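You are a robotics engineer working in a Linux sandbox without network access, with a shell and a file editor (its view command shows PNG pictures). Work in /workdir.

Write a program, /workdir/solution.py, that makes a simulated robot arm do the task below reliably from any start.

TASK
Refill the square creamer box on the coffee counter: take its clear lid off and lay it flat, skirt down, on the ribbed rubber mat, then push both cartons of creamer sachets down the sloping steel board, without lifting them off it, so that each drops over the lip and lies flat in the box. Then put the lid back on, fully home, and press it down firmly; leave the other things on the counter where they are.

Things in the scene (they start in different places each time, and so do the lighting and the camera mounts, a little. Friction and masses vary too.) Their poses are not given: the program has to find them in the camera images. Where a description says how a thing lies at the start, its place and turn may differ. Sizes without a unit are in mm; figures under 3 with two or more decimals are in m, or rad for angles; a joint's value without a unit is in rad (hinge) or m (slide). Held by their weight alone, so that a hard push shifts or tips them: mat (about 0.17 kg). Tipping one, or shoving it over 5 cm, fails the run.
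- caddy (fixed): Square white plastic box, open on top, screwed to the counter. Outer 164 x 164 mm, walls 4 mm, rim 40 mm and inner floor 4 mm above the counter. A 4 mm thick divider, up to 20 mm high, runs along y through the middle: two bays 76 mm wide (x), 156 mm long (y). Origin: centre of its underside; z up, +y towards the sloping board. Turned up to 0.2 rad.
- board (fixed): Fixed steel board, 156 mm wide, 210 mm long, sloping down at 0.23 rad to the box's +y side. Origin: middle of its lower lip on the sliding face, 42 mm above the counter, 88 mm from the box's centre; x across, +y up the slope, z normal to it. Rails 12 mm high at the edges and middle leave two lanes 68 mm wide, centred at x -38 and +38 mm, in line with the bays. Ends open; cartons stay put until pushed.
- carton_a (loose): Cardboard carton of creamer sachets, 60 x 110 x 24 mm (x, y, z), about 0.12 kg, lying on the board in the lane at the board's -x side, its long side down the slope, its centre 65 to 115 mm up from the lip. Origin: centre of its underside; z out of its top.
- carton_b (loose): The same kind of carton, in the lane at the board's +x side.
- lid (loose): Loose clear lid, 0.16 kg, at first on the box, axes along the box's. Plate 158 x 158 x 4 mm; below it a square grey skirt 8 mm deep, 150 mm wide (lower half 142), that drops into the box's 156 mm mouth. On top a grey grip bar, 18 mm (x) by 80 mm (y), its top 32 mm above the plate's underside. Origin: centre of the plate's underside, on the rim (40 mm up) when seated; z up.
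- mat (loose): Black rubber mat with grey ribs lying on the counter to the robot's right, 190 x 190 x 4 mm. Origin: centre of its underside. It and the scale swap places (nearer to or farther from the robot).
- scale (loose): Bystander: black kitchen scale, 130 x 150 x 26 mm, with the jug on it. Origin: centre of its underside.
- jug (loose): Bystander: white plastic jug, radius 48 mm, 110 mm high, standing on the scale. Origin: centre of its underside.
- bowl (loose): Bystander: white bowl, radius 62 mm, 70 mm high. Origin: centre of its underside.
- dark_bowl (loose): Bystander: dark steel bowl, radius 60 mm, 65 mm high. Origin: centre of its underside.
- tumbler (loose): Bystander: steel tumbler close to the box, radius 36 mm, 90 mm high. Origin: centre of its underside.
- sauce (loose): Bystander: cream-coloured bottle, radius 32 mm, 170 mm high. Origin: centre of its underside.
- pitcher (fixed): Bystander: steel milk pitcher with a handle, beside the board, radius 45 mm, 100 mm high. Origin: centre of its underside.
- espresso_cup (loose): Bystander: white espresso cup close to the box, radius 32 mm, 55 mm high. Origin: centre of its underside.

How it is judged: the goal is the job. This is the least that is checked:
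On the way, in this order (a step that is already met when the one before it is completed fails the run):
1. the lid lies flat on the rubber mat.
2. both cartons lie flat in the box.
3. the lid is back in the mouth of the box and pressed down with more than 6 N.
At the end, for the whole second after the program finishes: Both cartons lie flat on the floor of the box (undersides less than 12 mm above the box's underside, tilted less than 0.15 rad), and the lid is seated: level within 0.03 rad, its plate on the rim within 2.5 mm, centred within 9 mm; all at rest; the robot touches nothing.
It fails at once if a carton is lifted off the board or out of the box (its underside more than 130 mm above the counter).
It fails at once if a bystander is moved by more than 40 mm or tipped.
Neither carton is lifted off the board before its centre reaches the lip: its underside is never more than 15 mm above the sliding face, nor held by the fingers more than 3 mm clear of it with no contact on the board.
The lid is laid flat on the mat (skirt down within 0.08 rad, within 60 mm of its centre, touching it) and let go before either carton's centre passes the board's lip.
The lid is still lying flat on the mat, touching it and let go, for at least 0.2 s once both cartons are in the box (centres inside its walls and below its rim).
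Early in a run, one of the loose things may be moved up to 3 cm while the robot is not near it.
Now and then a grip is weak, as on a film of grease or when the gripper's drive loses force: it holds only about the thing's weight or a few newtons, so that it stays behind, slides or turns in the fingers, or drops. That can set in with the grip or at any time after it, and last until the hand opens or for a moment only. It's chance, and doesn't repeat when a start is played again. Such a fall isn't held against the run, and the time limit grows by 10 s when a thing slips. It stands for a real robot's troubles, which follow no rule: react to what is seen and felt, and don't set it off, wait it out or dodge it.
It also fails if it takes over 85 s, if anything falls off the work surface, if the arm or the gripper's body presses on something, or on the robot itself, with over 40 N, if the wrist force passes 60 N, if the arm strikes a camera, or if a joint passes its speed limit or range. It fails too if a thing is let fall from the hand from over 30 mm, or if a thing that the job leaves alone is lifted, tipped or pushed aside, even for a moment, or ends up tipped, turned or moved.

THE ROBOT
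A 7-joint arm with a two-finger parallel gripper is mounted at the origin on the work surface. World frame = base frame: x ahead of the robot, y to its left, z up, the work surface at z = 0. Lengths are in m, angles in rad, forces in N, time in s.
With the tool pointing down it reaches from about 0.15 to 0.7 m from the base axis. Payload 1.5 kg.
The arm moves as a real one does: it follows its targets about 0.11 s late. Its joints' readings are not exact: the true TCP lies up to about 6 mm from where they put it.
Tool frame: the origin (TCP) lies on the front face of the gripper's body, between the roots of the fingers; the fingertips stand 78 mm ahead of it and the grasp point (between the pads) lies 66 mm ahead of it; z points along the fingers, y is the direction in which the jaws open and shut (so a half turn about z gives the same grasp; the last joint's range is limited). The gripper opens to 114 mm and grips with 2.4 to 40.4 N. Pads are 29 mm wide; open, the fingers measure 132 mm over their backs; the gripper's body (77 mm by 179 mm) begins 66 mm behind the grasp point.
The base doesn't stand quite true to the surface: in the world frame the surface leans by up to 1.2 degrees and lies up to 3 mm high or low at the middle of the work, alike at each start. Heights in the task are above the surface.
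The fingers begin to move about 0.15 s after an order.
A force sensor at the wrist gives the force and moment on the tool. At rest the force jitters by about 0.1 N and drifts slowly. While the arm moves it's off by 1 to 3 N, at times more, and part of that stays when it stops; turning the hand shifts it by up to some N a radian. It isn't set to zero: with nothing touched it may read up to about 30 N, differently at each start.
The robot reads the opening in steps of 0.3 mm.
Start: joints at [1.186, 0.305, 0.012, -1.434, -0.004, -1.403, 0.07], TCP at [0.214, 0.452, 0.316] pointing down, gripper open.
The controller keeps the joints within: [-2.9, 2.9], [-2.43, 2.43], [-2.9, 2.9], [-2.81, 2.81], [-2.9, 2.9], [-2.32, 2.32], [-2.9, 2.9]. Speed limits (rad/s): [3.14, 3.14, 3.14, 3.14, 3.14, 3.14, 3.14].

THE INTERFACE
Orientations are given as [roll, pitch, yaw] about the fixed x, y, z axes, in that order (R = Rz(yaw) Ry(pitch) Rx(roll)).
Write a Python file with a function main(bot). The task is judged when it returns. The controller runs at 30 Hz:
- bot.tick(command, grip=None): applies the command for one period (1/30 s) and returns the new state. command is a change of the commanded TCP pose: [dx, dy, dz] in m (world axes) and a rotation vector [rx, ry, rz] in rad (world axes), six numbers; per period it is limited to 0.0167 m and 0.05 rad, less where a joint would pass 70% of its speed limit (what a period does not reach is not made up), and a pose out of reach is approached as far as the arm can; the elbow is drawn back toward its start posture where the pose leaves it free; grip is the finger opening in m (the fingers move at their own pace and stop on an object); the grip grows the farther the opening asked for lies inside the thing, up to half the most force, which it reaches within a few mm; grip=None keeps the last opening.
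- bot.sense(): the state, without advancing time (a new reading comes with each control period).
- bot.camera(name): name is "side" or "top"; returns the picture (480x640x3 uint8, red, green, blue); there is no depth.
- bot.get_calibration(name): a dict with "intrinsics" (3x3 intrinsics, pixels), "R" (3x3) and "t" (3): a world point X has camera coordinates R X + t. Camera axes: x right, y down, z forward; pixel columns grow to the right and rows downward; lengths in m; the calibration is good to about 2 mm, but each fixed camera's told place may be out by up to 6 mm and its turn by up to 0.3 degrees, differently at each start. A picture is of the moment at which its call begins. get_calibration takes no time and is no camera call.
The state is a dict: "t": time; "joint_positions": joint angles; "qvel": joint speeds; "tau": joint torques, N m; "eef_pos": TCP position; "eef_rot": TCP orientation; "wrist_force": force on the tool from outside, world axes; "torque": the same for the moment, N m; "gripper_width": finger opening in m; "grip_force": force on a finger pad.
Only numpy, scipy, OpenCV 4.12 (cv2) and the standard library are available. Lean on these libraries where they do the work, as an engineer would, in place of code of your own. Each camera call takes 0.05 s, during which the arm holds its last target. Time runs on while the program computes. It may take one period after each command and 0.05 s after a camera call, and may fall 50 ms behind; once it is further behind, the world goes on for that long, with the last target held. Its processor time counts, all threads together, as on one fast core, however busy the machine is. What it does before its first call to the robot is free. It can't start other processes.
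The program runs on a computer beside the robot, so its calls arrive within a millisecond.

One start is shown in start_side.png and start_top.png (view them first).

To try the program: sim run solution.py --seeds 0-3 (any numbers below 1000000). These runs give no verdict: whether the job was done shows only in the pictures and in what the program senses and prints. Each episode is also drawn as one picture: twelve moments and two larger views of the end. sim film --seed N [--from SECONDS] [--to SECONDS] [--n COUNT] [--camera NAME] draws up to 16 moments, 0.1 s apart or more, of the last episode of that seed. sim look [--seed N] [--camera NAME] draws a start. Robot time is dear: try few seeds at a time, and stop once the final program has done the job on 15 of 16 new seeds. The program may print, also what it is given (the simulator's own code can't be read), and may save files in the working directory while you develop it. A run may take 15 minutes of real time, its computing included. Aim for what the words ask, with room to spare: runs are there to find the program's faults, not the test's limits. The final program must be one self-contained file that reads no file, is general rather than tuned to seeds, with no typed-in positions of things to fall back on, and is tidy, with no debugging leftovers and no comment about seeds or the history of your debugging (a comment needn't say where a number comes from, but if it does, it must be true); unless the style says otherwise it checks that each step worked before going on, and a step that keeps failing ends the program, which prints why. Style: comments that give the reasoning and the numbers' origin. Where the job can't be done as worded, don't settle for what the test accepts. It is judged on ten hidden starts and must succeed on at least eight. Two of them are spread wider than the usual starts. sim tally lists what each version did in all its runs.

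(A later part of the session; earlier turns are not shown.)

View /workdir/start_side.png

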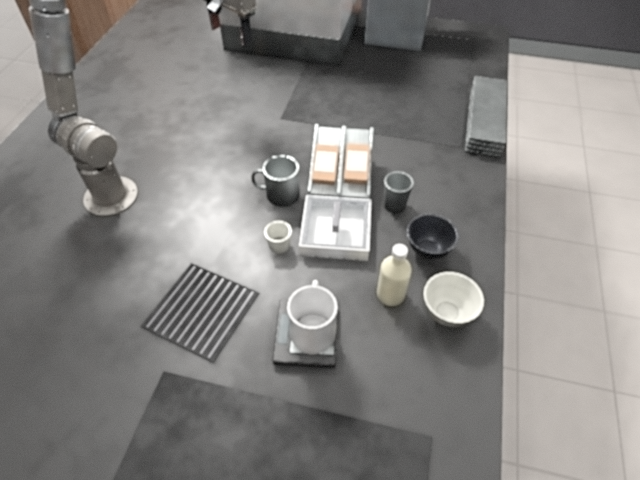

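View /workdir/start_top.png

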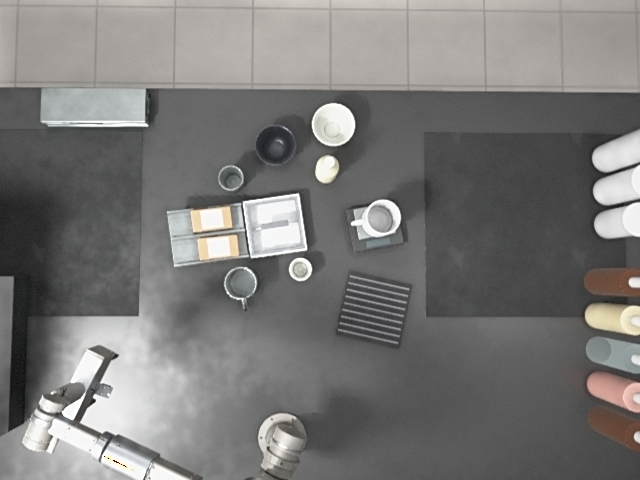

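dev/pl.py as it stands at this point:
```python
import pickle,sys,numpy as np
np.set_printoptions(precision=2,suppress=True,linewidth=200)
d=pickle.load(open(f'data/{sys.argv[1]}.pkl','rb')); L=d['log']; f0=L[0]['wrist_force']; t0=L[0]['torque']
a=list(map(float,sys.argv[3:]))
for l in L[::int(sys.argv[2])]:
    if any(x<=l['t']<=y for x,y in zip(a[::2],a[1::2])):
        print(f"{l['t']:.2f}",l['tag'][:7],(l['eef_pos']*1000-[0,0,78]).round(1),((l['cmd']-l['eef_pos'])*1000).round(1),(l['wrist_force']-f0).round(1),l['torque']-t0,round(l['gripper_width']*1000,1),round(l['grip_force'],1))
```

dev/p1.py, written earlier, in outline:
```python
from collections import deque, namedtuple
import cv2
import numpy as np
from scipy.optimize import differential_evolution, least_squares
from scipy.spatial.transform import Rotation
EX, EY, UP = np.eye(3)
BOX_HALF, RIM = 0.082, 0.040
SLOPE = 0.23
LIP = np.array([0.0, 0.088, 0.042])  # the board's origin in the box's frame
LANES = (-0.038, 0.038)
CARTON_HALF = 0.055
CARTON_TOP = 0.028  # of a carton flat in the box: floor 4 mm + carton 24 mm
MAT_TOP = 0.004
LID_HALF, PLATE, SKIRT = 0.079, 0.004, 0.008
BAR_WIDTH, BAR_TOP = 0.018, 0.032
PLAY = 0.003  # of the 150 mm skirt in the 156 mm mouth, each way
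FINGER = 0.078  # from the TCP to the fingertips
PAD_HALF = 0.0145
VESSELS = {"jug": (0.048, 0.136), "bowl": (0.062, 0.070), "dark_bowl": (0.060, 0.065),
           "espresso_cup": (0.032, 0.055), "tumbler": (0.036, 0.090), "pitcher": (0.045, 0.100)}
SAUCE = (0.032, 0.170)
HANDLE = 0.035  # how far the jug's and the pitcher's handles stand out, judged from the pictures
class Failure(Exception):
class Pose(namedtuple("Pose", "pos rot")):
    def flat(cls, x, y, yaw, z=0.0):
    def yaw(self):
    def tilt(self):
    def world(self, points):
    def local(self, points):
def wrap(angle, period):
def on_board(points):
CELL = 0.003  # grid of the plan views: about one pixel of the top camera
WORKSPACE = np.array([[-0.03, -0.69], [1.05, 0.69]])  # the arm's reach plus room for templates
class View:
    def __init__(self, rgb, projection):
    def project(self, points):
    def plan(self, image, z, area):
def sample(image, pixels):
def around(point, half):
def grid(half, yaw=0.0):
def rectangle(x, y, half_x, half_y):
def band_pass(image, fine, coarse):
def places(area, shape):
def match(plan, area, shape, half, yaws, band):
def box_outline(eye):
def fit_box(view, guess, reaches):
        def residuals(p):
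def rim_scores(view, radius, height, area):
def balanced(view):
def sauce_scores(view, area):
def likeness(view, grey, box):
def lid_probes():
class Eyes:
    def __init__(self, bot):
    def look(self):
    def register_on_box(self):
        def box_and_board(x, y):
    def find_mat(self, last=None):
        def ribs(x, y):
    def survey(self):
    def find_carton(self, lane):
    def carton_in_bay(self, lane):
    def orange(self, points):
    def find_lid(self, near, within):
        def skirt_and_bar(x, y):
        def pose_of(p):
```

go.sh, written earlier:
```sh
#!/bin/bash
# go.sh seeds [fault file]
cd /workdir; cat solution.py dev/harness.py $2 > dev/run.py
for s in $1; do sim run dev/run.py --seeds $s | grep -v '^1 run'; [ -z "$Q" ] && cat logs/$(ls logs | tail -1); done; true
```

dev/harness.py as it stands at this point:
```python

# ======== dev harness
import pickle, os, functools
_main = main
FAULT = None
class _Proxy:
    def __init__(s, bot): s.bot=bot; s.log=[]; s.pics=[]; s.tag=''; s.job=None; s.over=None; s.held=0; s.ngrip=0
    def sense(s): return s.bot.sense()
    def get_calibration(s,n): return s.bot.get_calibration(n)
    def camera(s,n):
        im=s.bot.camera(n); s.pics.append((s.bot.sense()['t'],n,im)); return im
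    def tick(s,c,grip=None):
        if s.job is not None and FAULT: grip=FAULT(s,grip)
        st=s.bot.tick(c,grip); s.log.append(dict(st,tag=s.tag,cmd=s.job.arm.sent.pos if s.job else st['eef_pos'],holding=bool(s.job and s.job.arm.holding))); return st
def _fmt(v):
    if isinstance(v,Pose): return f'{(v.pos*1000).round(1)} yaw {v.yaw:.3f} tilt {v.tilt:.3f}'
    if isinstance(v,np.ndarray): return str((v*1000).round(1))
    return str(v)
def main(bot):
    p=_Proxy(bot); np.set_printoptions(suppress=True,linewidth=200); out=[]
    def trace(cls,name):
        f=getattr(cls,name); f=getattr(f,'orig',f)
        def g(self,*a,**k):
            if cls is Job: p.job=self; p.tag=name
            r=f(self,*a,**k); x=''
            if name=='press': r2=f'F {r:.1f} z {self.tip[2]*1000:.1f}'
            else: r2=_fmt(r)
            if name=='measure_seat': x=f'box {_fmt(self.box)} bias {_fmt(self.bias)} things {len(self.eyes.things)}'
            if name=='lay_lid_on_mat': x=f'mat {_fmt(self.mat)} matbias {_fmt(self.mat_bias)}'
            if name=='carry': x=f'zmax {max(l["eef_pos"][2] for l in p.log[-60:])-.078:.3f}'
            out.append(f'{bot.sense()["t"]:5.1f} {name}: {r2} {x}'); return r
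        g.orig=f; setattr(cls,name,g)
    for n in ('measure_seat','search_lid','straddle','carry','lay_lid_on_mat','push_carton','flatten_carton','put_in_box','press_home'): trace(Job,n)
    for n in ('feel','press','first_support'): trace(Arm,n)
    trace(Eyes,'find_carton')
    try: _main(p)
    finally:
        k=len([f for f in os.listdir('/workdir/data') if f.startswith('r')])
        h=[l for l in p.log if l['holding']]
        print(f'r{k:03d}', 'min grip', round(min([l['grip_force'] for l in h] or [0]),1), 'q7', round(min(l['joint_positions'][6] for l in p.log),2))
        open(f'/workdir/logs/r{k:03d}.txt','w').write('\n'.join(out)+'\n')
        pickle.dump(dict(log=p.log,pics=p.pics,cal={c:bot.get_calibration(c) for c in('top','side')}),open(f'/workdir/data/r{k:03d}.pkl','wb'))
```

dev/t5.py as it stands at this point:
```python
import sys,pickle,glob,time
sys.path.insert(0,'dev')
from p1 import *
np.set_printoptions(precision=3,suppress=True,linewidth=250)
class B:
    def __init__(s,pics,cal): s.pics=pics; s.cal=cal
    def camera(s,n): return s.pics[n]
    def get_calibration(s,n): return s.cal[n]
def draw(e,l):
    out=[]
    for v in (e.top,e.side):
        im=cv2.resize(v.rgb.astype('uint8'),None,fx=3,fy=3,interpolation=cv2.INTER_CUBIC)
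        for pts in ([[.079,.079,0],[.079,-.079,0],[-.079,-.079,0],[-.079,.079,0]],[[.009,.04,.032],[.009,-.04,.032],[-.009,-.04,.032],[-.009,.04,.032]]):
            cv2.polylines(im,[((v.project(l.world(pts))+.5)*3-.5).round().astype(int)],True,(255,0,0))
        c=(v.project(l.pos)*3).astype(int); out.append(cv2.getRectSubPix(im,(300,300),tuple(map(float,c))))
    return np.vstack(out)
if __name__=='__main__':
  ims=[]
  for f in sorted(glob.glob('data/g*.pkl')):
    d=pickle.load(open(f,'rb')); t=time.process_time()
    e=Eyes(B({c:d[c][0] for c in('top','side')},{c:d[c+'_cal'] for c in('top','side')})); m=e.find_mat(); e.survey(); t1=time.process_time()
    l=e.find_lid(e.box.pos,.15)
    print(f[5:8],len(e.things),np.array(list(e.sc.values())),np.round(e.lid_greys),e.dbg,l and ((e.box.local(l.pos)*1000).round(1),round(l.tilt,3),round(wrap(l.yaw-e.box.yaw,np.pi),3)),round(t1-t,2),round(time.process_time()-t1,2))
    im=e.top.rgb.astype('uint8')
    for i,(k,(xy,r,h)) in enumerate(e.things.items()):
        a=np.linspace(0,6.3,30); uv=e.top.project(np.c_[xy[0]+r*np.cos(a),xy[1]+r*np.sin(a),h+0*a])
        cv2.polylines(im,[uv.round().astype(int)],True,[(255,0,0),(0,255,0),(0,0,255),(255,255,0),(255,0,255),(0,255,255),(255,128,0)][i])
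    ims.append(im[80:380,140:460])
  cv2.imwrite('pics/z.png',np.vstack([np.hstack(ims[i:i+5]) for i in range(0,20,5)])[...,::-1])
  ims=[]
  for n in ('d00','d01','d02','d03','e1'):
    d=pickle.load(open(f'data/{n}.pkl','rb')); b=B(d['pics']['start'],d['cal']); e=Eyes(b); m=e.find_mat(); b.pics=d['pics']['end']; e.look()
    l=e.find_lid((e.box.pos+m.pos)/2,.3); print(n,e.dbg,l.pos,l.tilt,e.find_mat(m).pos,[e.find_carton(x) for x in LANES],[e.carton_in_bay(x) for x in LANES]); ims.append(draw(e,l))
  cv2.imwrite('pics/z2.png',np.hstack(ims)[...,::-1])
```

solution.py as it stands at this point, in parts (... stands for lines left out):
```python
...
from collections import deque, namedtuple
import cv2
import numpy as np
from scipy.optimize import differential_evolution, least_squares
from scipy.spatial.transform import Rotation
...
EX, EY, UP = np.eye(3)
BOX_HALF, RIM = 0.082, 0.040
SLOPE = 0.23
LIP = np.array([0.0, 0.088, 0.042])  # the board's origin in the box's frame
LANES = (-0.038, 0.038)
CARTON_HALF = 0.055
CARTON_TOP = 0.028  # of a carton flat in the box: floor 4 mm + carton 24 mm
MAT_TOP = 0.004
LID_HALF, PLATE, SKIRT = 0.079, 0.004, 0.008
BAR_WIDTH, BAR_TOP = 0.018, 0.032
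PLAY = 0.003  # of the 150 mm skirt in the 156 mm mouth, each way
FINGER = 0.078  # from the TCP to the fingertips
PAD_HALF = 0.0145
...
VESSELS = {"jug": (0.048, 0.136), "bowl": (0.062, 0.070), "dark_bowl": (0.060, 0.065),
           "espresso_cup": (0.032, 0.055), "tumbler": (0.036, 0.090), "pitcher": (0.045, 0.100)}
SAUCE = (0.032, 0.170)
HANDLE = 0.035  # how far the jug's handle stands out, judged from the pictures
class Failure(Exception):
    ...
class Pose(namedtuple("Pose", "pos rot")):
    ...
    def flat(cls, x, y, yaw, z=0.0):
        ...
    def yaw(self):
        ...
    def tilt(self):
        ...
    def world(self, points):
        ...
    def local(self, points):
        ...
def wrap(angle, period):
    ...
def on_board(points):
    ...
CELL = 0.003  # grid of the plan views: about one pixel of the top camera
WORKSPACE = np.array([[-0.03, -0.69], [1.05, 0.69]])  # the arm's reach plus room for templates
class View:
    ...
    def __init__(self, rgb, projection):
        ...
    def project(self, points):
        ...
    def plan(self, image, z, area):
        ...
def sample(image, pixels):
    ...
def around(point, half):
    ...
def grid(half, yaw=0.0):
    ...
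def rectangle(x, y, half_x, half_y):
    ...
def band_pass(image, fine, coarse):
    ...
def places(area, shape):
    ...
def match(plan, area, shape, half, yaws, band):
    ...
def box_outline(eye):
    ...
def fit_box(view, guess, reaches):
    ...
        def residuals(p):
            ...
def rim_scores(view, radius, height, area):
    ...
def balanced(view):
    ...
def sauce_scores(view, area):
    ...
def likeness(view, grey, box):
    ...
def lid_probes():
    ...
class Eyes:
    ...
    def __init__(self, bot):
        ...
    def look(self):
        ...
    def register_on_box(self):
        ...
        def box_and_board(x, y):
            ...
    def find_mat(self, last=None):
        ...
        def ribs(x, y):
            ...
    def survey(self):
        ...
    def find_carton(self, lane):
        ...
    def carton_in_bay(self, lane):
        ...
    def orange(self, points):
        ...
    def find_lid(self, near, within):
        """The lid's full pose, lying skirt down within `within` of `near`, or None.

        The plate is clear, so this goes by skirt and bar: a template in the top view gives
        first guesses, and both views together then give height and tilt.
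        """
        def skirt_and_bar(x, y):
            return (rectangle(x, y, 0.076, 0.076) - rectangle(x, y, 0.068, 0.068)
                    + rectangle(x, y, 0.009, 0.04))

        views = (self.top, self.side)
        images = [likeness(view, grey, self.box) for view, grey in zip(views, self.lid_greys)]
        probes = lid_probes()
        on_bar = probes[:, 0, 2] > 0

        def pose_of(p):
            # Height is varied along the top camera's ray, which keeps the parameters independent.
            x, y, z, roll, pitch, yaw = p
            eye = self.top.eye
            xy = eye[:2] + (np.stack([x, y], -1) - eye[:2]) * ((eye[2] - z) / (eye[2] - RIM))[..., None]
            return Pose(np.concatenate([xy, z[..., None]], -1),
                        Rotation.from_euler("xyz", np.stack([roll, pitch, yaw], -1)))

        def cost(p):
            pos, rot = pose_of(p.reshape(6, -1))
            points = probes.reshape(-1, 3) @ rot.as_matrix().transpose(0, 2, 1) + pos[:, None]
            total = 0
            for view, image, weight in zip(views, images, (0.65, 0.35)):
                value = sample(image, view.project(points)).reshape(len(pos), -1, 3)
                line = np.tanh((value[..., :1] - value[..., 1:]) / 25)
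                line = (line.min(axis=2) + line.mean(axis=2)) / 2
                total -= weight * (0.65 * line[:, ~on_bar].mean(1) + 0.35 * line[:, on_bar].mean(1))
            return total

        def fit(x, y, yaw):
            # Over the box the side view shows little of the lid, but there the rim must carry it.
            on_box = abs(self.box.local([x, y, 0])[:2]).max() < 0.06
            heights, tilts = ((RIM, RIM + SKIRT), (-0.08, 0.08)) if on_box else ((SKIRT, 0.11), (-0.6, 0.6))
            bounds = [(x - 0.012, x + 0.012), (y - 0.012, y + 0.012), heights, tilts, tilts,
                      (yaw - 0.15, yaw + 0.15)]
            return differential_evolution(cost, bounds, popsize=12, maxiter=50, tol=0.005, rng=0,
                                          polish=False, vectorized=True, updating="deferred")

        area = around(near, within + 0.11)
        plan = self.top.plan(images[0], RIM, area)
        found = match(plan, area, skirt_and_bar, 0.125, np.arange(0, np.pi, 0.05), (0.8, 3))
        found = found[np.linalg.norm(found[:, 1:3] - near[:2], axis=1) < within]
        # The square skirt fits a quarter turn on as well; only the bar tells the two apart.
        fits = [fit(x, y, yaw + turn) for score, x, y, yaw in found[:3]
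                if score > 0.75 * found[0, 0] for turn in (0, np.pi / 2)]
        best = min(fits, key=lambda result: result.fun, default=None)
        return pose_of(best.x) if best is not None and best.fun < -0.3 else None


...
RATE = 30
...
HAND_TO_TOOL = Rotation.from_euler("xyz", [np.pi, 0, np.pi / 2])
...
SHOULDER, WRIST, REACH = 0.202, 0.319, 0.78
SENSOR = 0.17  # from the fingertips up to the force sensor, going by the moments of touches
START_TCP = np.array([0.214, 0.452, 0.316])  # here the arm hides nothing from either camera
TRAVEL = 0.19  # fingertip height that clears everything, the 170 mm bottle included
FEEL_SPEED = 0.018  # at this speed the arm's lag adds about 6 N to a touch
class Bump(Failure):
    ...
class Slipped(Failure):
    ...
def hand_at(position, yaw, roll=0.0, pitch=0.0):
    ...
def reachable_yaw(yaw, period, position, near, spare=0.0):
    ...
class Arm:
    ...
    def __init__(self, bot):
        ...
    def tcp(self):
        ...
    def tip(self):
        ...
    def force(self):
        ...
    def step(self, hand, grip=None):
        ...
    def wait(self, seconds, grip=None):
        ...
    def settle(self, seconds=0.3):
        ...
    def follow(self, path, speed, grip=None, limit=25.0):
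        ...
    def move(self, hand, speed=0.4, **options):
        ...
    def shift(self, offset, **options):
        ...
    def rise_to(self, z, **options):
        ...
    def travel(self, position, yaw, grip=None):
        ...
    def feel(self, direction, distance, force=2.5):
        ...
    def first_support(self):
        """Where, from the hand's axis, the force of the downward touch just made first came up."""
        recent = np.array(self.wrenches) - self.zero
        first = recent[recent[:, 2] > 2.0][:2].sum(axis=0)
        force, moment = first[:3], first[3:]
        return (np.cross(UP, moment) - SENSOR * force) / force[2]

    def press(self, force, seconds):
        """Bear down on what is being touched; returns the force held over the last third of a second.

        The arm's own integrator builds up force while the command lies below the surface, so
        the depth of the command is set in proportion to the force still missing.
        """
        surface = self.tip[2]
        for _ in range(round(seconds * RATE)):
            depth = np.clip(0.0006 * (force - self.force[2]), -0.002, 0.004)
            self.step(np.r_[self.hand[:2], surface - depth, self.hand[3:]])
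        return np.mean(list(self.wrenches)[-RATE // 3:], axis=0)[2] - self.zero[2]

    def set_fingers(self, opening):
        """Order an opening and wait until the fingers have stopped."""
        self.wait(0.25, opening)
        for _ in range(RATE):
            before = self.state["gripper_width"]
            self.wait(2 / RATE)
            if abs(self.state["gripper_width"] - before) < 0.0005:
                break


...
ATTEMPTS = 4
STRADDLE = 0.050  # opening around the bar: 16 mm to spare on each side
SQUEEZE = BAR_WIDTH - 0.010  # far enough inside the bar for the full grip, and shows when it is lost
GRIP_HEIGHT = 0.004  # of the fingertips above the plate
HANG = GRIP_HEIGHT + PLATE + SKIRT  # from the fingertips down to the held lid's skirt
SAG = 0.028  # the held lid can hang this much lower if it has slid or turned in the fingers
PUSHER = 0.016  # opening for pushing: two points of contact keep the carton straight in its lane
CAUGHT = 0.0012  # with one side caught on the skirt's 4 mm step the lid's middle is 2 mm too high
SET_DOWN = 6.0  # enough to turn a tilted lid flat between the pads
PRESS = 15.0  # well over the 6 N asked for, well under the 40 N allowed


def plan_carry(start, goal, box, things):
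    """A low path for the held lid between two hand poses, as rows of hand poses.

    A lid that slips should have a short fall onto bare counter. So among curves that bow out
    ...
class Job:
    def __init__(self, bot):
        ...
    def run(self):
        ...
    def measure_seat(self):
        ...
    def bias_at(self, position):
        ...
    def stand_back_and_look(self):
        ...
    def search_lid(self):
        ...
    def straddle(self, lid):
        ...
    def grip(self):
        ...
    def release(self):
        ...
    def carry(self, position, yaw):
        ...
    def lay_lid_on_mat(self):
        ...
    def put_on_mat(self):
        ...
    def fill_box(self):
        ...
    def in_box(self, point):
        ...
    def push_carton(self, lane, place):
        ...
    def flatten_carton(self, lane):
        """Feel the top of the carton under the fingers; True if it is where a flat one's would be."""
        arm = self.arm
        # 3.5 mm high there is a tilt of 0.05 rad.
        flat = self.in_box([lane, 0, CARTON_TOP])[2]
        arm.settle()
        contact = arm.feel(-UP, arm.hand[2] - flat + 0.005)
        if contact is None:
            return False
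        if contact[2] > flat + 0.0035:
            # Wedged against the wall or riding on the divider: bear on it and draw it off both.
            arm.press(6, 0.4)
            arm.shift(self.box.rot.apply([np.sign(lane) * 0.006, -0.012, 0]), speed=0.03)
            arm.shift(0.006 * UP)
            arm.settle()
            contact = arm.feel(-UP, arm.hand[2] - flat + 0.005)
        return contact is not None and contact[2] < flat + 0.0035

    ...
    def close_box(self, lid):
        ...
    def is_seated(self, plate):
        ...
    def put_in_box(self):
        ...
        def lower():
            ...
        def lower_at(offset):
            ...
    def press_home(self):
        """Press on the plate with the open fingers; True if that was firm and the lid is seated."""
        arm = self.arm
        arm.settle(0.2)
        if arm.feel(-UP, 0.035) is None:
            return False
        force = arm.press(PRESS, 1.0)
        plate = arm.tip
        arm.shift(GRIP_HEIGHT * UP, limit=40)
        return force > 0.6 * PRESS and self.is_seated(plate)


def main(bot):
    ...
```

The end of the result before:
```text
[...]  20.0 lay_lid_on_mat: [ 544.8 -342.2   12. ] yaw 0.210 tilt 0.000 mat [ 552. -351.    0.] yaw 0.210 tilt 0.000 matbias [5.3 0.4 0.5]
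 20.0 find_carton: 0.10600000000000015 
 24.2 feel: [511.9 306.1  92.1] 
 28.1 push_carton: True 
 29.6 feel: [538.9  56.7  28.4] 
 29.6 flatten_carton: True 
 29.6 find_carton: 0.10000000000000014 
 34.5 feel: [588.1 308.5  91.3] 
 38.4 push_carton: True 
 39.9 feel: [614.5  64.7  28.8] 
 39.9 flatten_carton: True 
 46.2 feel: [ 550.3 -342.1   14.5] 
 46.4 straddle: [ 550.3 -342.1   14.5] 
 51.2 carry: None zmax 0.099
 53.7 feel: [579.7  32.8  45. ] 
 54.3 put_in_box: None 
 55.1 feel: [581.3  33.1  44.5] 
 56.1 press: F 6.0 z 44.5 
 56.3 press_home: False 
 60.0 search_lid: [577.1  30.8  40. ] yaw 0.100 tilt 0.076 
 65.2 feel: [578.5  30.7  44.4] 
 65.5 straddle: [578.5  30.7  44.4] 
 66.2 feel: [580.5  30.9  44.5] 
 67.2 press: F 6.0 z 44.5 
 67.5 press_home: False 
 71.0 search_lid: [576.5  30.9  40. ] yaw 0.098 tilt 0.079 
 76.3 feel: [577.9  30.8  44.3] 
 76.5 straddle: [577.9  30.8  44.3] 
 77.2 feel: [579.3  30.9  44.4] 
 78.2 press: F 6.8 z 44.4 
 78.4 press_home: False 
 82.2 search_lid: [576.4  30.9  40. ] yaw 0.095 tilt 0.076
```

```bash
cd /workdir; ls data | grep ^r; python3 dev/pl.py r002 1 56.9 58.4; cat > dev/t7.py <<'E'
import sys; sys.path.insert(0,'.'); sys.path.insert(0,'dev')
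import pickle,time,importlib
from solution import *
np.set_printoptions(precision=3,suppress=True,linewidth=250)
class B:
    def __init__(s,d): s.d=d; s.i=0
    def camera(s,n): return s.d['pics'][s.i+(n=='side')][2]
    def get_calibration(s,n): return s.d['cal'][n]
def draw(e,l):
    out=[]
    for v in (e.top,e.side):
        im=cv2.resize(v.rgb.astype('uint8'),None,fx=3,fy=3,interpolation=cv2.INTER_CUBIC)
        for pts in ([[.079,.079,0],[.079,-.079,0],[-.079,-.079,0],[-.079,.079,0]],[[.009,.04,.032],[.009,-.04,.032],[-.009,-.04,.032],[-.009,.04,.032]]):
            cv2.polylines(im,[((v.project(l.world(pts))+.5)*3-.5).round().astype(int)],True,(255,0,0))
        c=(v.project(l.pos)*3).astype(int); out.append(cv2.getRectSubPix(im,(300,300),tuple(map(float,c))))
    return np.vstack(out)
if __name__=='__main__':
  ims=[]
  for n in sys.argv[1:]:
    d=pickle.load(open(f'data/{n}.pkl','rb')); b=B(d); e=Eyes(b); m=e.find_mat()
    for i in range(6,len(d['pics']),2):
        b.i=i; e.look(); t=time.process_time(); l=e.find_lid((e.box.pos+m.pos)/2,.35)
        print(n,round(d['pics'][i][0],1),l and (l.pos*1000,round(l.yaw,3),round(l.tilt,3)),round(time.process_time()-t,2))
        if l: ims.append(draw(e,l))
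  while len(ims)%6: ims.append(0*ims[0])
  cv2.imwrite('pics/z2.png',np.vstack([np.hstack(ims[i:i+6]) for i in range(0,len(ims),6)])[...,::-1])
E
```

```text
r000.pkl
r001.pkl
r002.pkl
56.91 press_h [449.2  72.9  47.3] [-1.6 -0.1 -3.5] [0.  0.1 0.5] [ 0.06  0.   -0.  ] 49.9 0.0
56.94 press_h [449.   72.8  46.4] [-1.4 -0.1 -3.2] [-0.4  0.2  0.2] [0.07 0.   0.  ] 49.9 0.0
56.98 press_h [448.8  72.8  45.5] [-1.2 -0.  -2.9] [-0.4  0.2  0.3] [ 0.06  0.   -0.01] 49.9 0.0
57.01 press_h [448.6  72.7  44.6] [-1.   0.  -2.7] [-0.8  0.3  0.3] [ 0.07  0.01 -0.01] 49.9 0.0
57.04 press_h [448.6  72.7  44.3] [-1.  0. -3.] [-0.4  0.7  3.3] [ 0.15  0.08 -0.01] 49.9 0.6
57.08 press_h [448.6  72.7  44.2] [-1.   0.  -3.5] [-0.4  0.9  9. ] [ 0.26  0.04 -0.01] 49.9 4.4
57.11 press_h [448.6  72.7  44.2] [-1.   0.   0.1] [-0.4  0.7  9.2] [ 0.28  0.03 -0.01] 49.9 4.6
57.14 press_h [448.6  72.7  44.2] [-1.   0.  -3.5] [-0.4  0.8  9.7] [ 0.27  0.07 -0.01] 49.9 4.7
57.17 press_h [448.6  72.7  44.2] [-1.   0.  -3.4] [-0.4  0.8  9.4] [ 0.27  0.06 -0.01] 49.9 4.6
57.21 press_h [448.6  72.7  44.2] [-1. -0. -3.] [-0.5  0.7 10.9] [ 0.29  0.07 -0.01] 49.9 5.3
57.24 press_h [448.6  72.7  44.2] [-1.  -0.  -3.2] [-0.5  0.8 10.6] [ 0.3   0.07 -0.01] 49.9 5.2
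57.27 press_h [448.6  72.7  44.2] [-1.   0.  -2.3] [-0.4  0.8 10.3] [ 0.29  0.05 -0.  ] 49.9 5.0
57.31 press_h [448.6  72.7  44.2] [-1.   0.  -2.5] [-0.3  0.6 10.4] [0.29 0.06 0.01] 49.9 5.1
57.34 press_h [448.6  72.7  44.2] [-1.   0.  -2.7] [-0.4  0.6 10.3] [ 0.29  0.06 -0.  ] 49.9 5.0
57.38 press_h [448.6  72.7  44.2] [-1.   0.  -2.6] [-0.3  0.8 10.1] [ 0.28  0.05 -0.  ] 49.9 4.9
57.41 press_h [448.6  72.7  44.2] [-1.   0.  -2.7] [-0.3  0.9 10.1] [ 0.28  0.06 -0.01] 49.9 4.9
57.44 press_h [448.6  72.7  44.2] [-1.   0.  -2.8] [-0.3  0.9 10.2] [ 0.28  0.06 -0.01] 49.9 4.9
57.48 press_h [448.6  72.7  44.2] [-1.   0.  -2.8] [-0.2  0.8 10. ] [ 0.27  0.06 -0.01] 49.9 4.8
57.51 press_h [448.6  72.7  44.2] [-1.   0.  -2.8] [-0.3  0.8  9.9] [ 0.28  0.06 -0.01] 49.9 4.8
57.54 press_h [448.6  72.7  44.2] [-1.   0.  -2.9] [-0.2  0.7  9.9] [0.27 0.06 0.  ] 49.9 4.8
57.58 press_h [448.6  72.7  44.2] [-1.   0.  -2.9] [0.1 0.8 9.9] [ 0.27  0.07 -0.01] 49.9 4.8
57.61 press_h [448.6  72.7  44.2] [-1.   0.  -2.9] [-0.1  0.7  9.6] [ 0.28  0.07 -0.  ] 49.9 4.7
57.64 press_h [448.6  72.7  44.2] [-1.   0.  -2.9] [0.1 0.8 9.8] [ 0.27  0.07 -0.01] 49.9 4.7
57.67 press_h [448.6  72.7  44.2] [-1.   0.  -3.1] [-0.2  0.8  9.7] [ 0.27  0.07 -0.01] 49.9 4.7
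57.71 press_h [448.5  72.7  44.2] [-1.  0. -3.] [-0.1  0.6  9.5] [ 0.27  0.08 -0.  ] 49.9 4.6
57.74 press_h [448.6  72.7  44.2] [-1.   0.  -3.1] [-0.3  0.7  9.5] [ 0.27  0.08 -0.01] 49.9 4.6
57.77 press_h [448.6  72.7  44.2] [-1.   0.  -3.2] [-0.2  0.7  9.7] [ 0.28  0.08 -0.  ] 49.9 4.6
57.81 press_h [448.6  72.7  44.2] [-1.   0.  -3.1] [-0.1  0.8 10.5] [ 0.29  0.1  -0.  ] 49.9 5.1
57.84 press_h [448.5  72.7  44.2] [-0.9  0.  -3. ] [-0.1  0.7 10.2] [ 0.29  0.07 -0.  ] 49.9 5.0
57.88 press_h [448.5  72.7  44.2] [-1.   0.  -2.6] [ 0.   0.8 10.1] [ 0.3   0.08 -0.01] 49.9 5.0
57.91 press_h [448.5  72.7  44.2] [-0.9 -0.  -2.7] [-0.1  0.8 10.2] [ 0.29  0.09 -0.01] 49.9 5.0
57.94 press_h [448.5  72.7  44.2] [-0.9  0.  -2.8] [-0.   0.8 10. ] [ 0.29  0.08 -0.01] 49.9 4.9
57.98 press_h [448.5  72.7  44.2] [-0.9  0.  -2.7] [-0.   0.9  9.9] [ 0.29  0.08 -0.01] 49.9 4.9
58.01 press_h [448.5  72.7  44.2] [-1.   0.  -2.9] [-0.   0.9  9.9] [0.29 0.08 0.  ] 49.9 4.9
58.04 press_h [448.5  72.7  44.2] [-0.9  0.  -2.9] [0.1 0.8 9.9] [ 0.28  0.09 -0.  ] 49.9 4.8
58.08 press_h [448.5  72.7  44.2] [-0.9  0.  -2.9] [ 0.   0.8 10. ] [ 0.28  0.09 -0.01] 49.9 4.8
58.11 press_h [448.5  72.7  44.2] [-0.9 -0.  -2.9] [0.1 0.8 9.7] [ 0.28  0.09 -0.01] 49.9 4.8
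58.14 press_h [448.5  72.7  44.2] [-0.9 -0.  -2.6] [0.2 0.7 9.8] [ 0.28  0.08 -0.02] 49.9 4.7
58.17 press_h [448.5  72.7  44.2] [-0.9  0.  -1.9] [0.2 0.7 9.8] [ 0.28  0.08 -0.01] 49.9 4.7
58.21 press_h [448.5  72.7  44.2] [-0.9  0.  -0.9] [0.  0.7 9.7] [ 0.29  0.1  -0.  ] 49.9 4.7
58.24 press_h [448.5  72.7  44.2] [-0.9  0.   0.1] [0.  0.7 9. ] [ 0.28  0.09 -0.  ] 49.9 4.4
58.27 press_h [448.5  72.7  44.2] [-0.9  0.   0.8] [-0.1  0.7  8.1] [ 0.25  0.07 -0.  ] 49.9 3.9
58.31 press_h [448.5  72.7  44.3] [-0.9  0.   1.1] [0.4 0.8 6.4] [ 0.24 -0.05 -0.01] 49.9 3.1
58.34 press_h [448.6  72.7  44.3] [-1.   0.   1.5] [0.9 0.9 5. ] [ 0.22 -0.19 -0.  ] 49.9 2.3
58.38 press_h [448.5  72.7  44.3] [-1. -0.  3.] [1.4 0.8 3.1] [ 0.19 -0.34 -0.01] 49.9 1.4
```

```bash
cd /workdir; python3 - <<'E'
exec(open('dev/ed.py').read())
between("    def press(","    def set_fingers",'''    def press(self, force, seconds):
        """Bear down on what is being touched; True once `force` has been held for `seconds`.

        Joint friction swallows the first millimetres of command, so it sinks until the force comes.
        """
        deepest, held = self.tip[2] - 0.025, 0
        for _ in range(3 * RATE):
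            sink = np.clip(1e-4 * (force + 2 - self.force[2]), -6e-4, 5e-4)
            self.step(np.r_[self.hand[:2], max(self.hand[2] - sink, deepest), self.hand[3:]])
            held += self.force[2] > force
            if held >= seconds * RATE:
                return True
        return False

''')
between("        force = arm.press(PRESS","\n\ndef main",'''        firm = arm.press(PRESS, 0.5)
        plate = arm.tip
        arm.rise_to(plate[2] + GRIP_HEIGHT, limit=40)
        return firm and self.is_seated(plate)
''')
rep("PRESS = 15.0  # well over the 6 N asked for, well under the 40 N allowed","PRESS = 12.0  # twice the 6 N asked for, far below the 60 N that the wrist may take")
rep("arm.press(6, 0.4)","arm.press(5, 0.2)")
rep("            arm.shift(0.006 * UP)\n","            arm.rise_to(contact[2] + 0.005)\n")
between("        def fit(x, y, yaw):","        area = around(near, within",'''        def fit(x, y, yaw, heights, tilt):
            bounds = [(x - 0.012, x + 0.012), (y - 0.012, y + 0.012), heights, (-tilt, tilt),
                      (-tilt, tilt), (yaw - 0.15, yaw + 0.15)]
            return differential_evolution(cost, bounds, popsize=12, maxiter=50, tol=0.005, rng=0,
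                                          polish=False, vectorized=True, updating="deferred")

        def fit_resting(x, y, yaw):
            # Over the box the side view shows little of the lid, but there the rim must carry it.
            if abs(self.box.local([x, y, 0])[:2]).max() < 0.06:
                return fit(x, y, yaw, (RIM, RIM + SKIRT), 0.08)
            # Elsewhere it lies flat unless leaning fits clearly better (the ribs can mimic a skirt).
            flat = fit(x, y, yaw, (0, 0.02), 0.03)
            leaning = fit(x, y, yaw, (SKIRT, 0.11), 0.6)
            return leaning if leaning.fun < flat.fun - 0.03 else flat

''')
rep("fits = [fit(x, y, yaw + turn)","fits = [fit_resting(x, y, yaw + turn)")
save()
h=open('dev/harness.py').read().replace("f'F {r:.1f} z","f'{r} F {self.force.round(1)} depth {(self.tip[2]-self.hand[2])*1000:.1f} z").replace("k=len([f for f in os.listdir('/workdir/data') if f.startswith('r')])","k=len(os.listdir('/workdir/logs'))")
open('dev/harness.py','w').write(h)
t=open('dev/t5.py').read().replace("from p1 import *","sys.path.insert(0,'.')\nfrom solution import *").replace("np.array(list(e.sc.values())),","").replace("e.dbg,","")
open('dev/t5.py','w').write(t)
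E
OMP_NUM_THREADS=1 python3 dev/t5.py | tail -5| sed 's/np.float64//g' ; OMP_NUM_THREADS=1 python3 dev/t7.py r000 r001 r002 | sed 's/np.float64//g'; dev/go.sh "9 22"
```

```text
d00 [0.51 0.   0.04] 0.11029954227824765 [ 0.471 -0.24   0.   ] [(0.09800000000000014), (0.09900000000000014)] [np.False_, np.False_]
d01 [ 0.53  -0.045  0.026] 0.2705053131435305 [ 0.624 -0.201  0.   ] [(0.10400000000000015), (0.11100000000000015)] [np.False_, np.False_]
d02 [ 0.447 -0.181  0.006] 0.026547237750556018 [ 0.396 -0.396  0.   ] [(0.08600000000000013), (0.10500000000000015)] [np.False_, np.False_]
d03 [ 0.551 -0.169  0.009] 0.018138649876568273 [ 0.519 -0.276  0.   ] [(0.07700000000000012), (0.11100000000000015)] [np.False_, np.False_]
e1 [ 0.337 -0.329  0.001] 0.029829409770965404 [ 0.345 -0.339  0.   ] [None, (0.11200000000000015)] [np.True_, np.False_]
r000 20.9 (array([ 347.488, -339.664,    1.123]), (2.976), (0.032)) 0.56
r000 42.0 (array([ 347.47 , -339.507,    1.324]), (2.98), (0.027)) 0.54
r000 62.8 (array([442.683,  77.387,  40.024]), (3.042), (0.024)) 0.54
r001 22.8 (array([ 573.3  , -360.481,    0.017]), (2.94), (0.033)) 0.59
r001 44.3 (array([ 574.125, -358.853,    1.3  ]), (2.94), (0.041)) 0.56
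r001 64.3 (array([524.722,  24.281,  40.177]), (3.08), (0.005)) 0.49
r002 19.6 (array([ 338.448, -334.892,    0.181]), (2.988), (0.039)) 0.5
r002 40.6 (array([ 339.15 , -334.967,    0.089]), (2.984), (0.041)) 0.55
seed 9: ran (59.28 s, 2.27 s of it while the program computed)
  peaks (forces smoothed over 0.04 s; joint_speed as a share of its limit): {'wrist_N': 14.15, 'joint_speed': 0.46}
  printed:
    Done: both cartons are in the box and the lid is pressed home.
    r004 min grip 20.1 q7 -2.26
seed 9 drawn, picture: /workdir/pics/film_31_9.png
  6.0 feel: [578.6  32.8  44.5] 
  7.9 feel: [598.4  34.6  52.6] 
  8.5 measure_seat: None box [578.3  33.    0. ] yaw 0.108 tilt 0.000 bias [1.1 0.1 0.5] things 7
 13.4 carry: None zmax 0.100
 15.3 feel: [ 550.2 -342.2   19. ] 
 20.8 search_lid: [ 544.9 -341.6    3.1] yaw 0.209 tilt 0.034 
 20.8 lay_lid_on_mat: [ 544.9 -341.6   12. ] yaw 0.209 tilt 0.000 mat [ 552. -351.    0.] yaw 0.210 tilt 0.000 matbias [ 5.3 -0.2  0.5]
 20.8 find_carton: 0.10600000000000015 
 25.0 feel: [511.9 306.1  92.1] 
 28.9 push_carton: True 
 30.4 feel: [538.9  56.7  28.4] 
 30.4 flatten_carton: True 
 30.4 find_carton: 0.09900000000000014 
 35.3 feel: [588.2 307.5  91. ] 
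 39.1 push_carton: True 
 40.6 feel: [614.5  64.8  28.9] 
 40.6 flatten_carton: True 
 47.0 feel: [ 550.3 -342.1   14.5] 
 47.2 straddle: [ 550.3 -342.1   14.5] 
 52.0 carry: None zmax 0.099
 54.5 feel: [579.7  32.9  45.1] 
 55.1 put_in_box: None 
 55.9 feel: [581.3  33.1  44.5] 
 56.8 press: True F [-1.8  0.6 14.1] depth 6.8 z 44.4 
 57.1 press_home: True 
seed 22: ran (57.09 s, 1.79 s of it while the program computed)
  peaks (forces smoothed over 0.04 s; joint_speed as a share of its limit): {'wrist_N': 14.57, 'joint_speed': 0.47}
  printed:
    Done: both cartons are in the box and the lid is pressed home.
    r005 min grip 20.1 q7 -1.89
seed 22 drawn, picture: /workdir/pics/film_32_22.png
  5.6 feel: [539.9  27.8  44.4] 
  7.7 feel: [563.5  29.   52.5] 
  8.3 measure_seat: None box [539.7  28.1   0. ] yaw 0.057 tilt 0.000 bias [4.8 0.3 0.4] things 7
 12.8 carry: None zmax 0.100
 14.7 feel: [ 604.9 -281.9   19.2] 
 20.0 search_lid: [ 597.1 -280.4    8.5] yaw 3.081 tilt 0.036 
 20.0 lay_lid_on_mat: [ 597.1 -280.4   12. ] yaw 3.081 tilt 0.000 mat [ 600. -282.    0.] yaw 3.090 tilt 0.000 matbias [ 7.7 -1.3  0.4]
 20.0 find_carton: 0.08200000000000013 
 24.3 feel: [492.2 281.   85.7] 
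 27.9 push_carton: True 
 29.3 feel: [505.2  53.9  28.3] 
 29.3 flatten_carton: True 
 29.3 find_carton: 0.07000000000000012 
 34.4 feel: [568.7 273.7  83. ] 
 37.8 push_carton: True 
 39.3 feel: [581.1  58.3  28.7] 
 39.3 flatten_carton: True 
 45.4 feel: [ 605. -282.   15.] 
 45.6 straddle: [ 605. -282.   15.] 
 49.9 carry: None zmax 0.101
 52.3 feel: [544.7  28.1  44.7] 
 53.0 put_in_box: None 
 53.7 feel: [546.6  28.4  44.4] 
 54.7 press: True F [-0.3  0.7 14.1] depth 6.0 z 44.2 
 54.9 press_home: True
```

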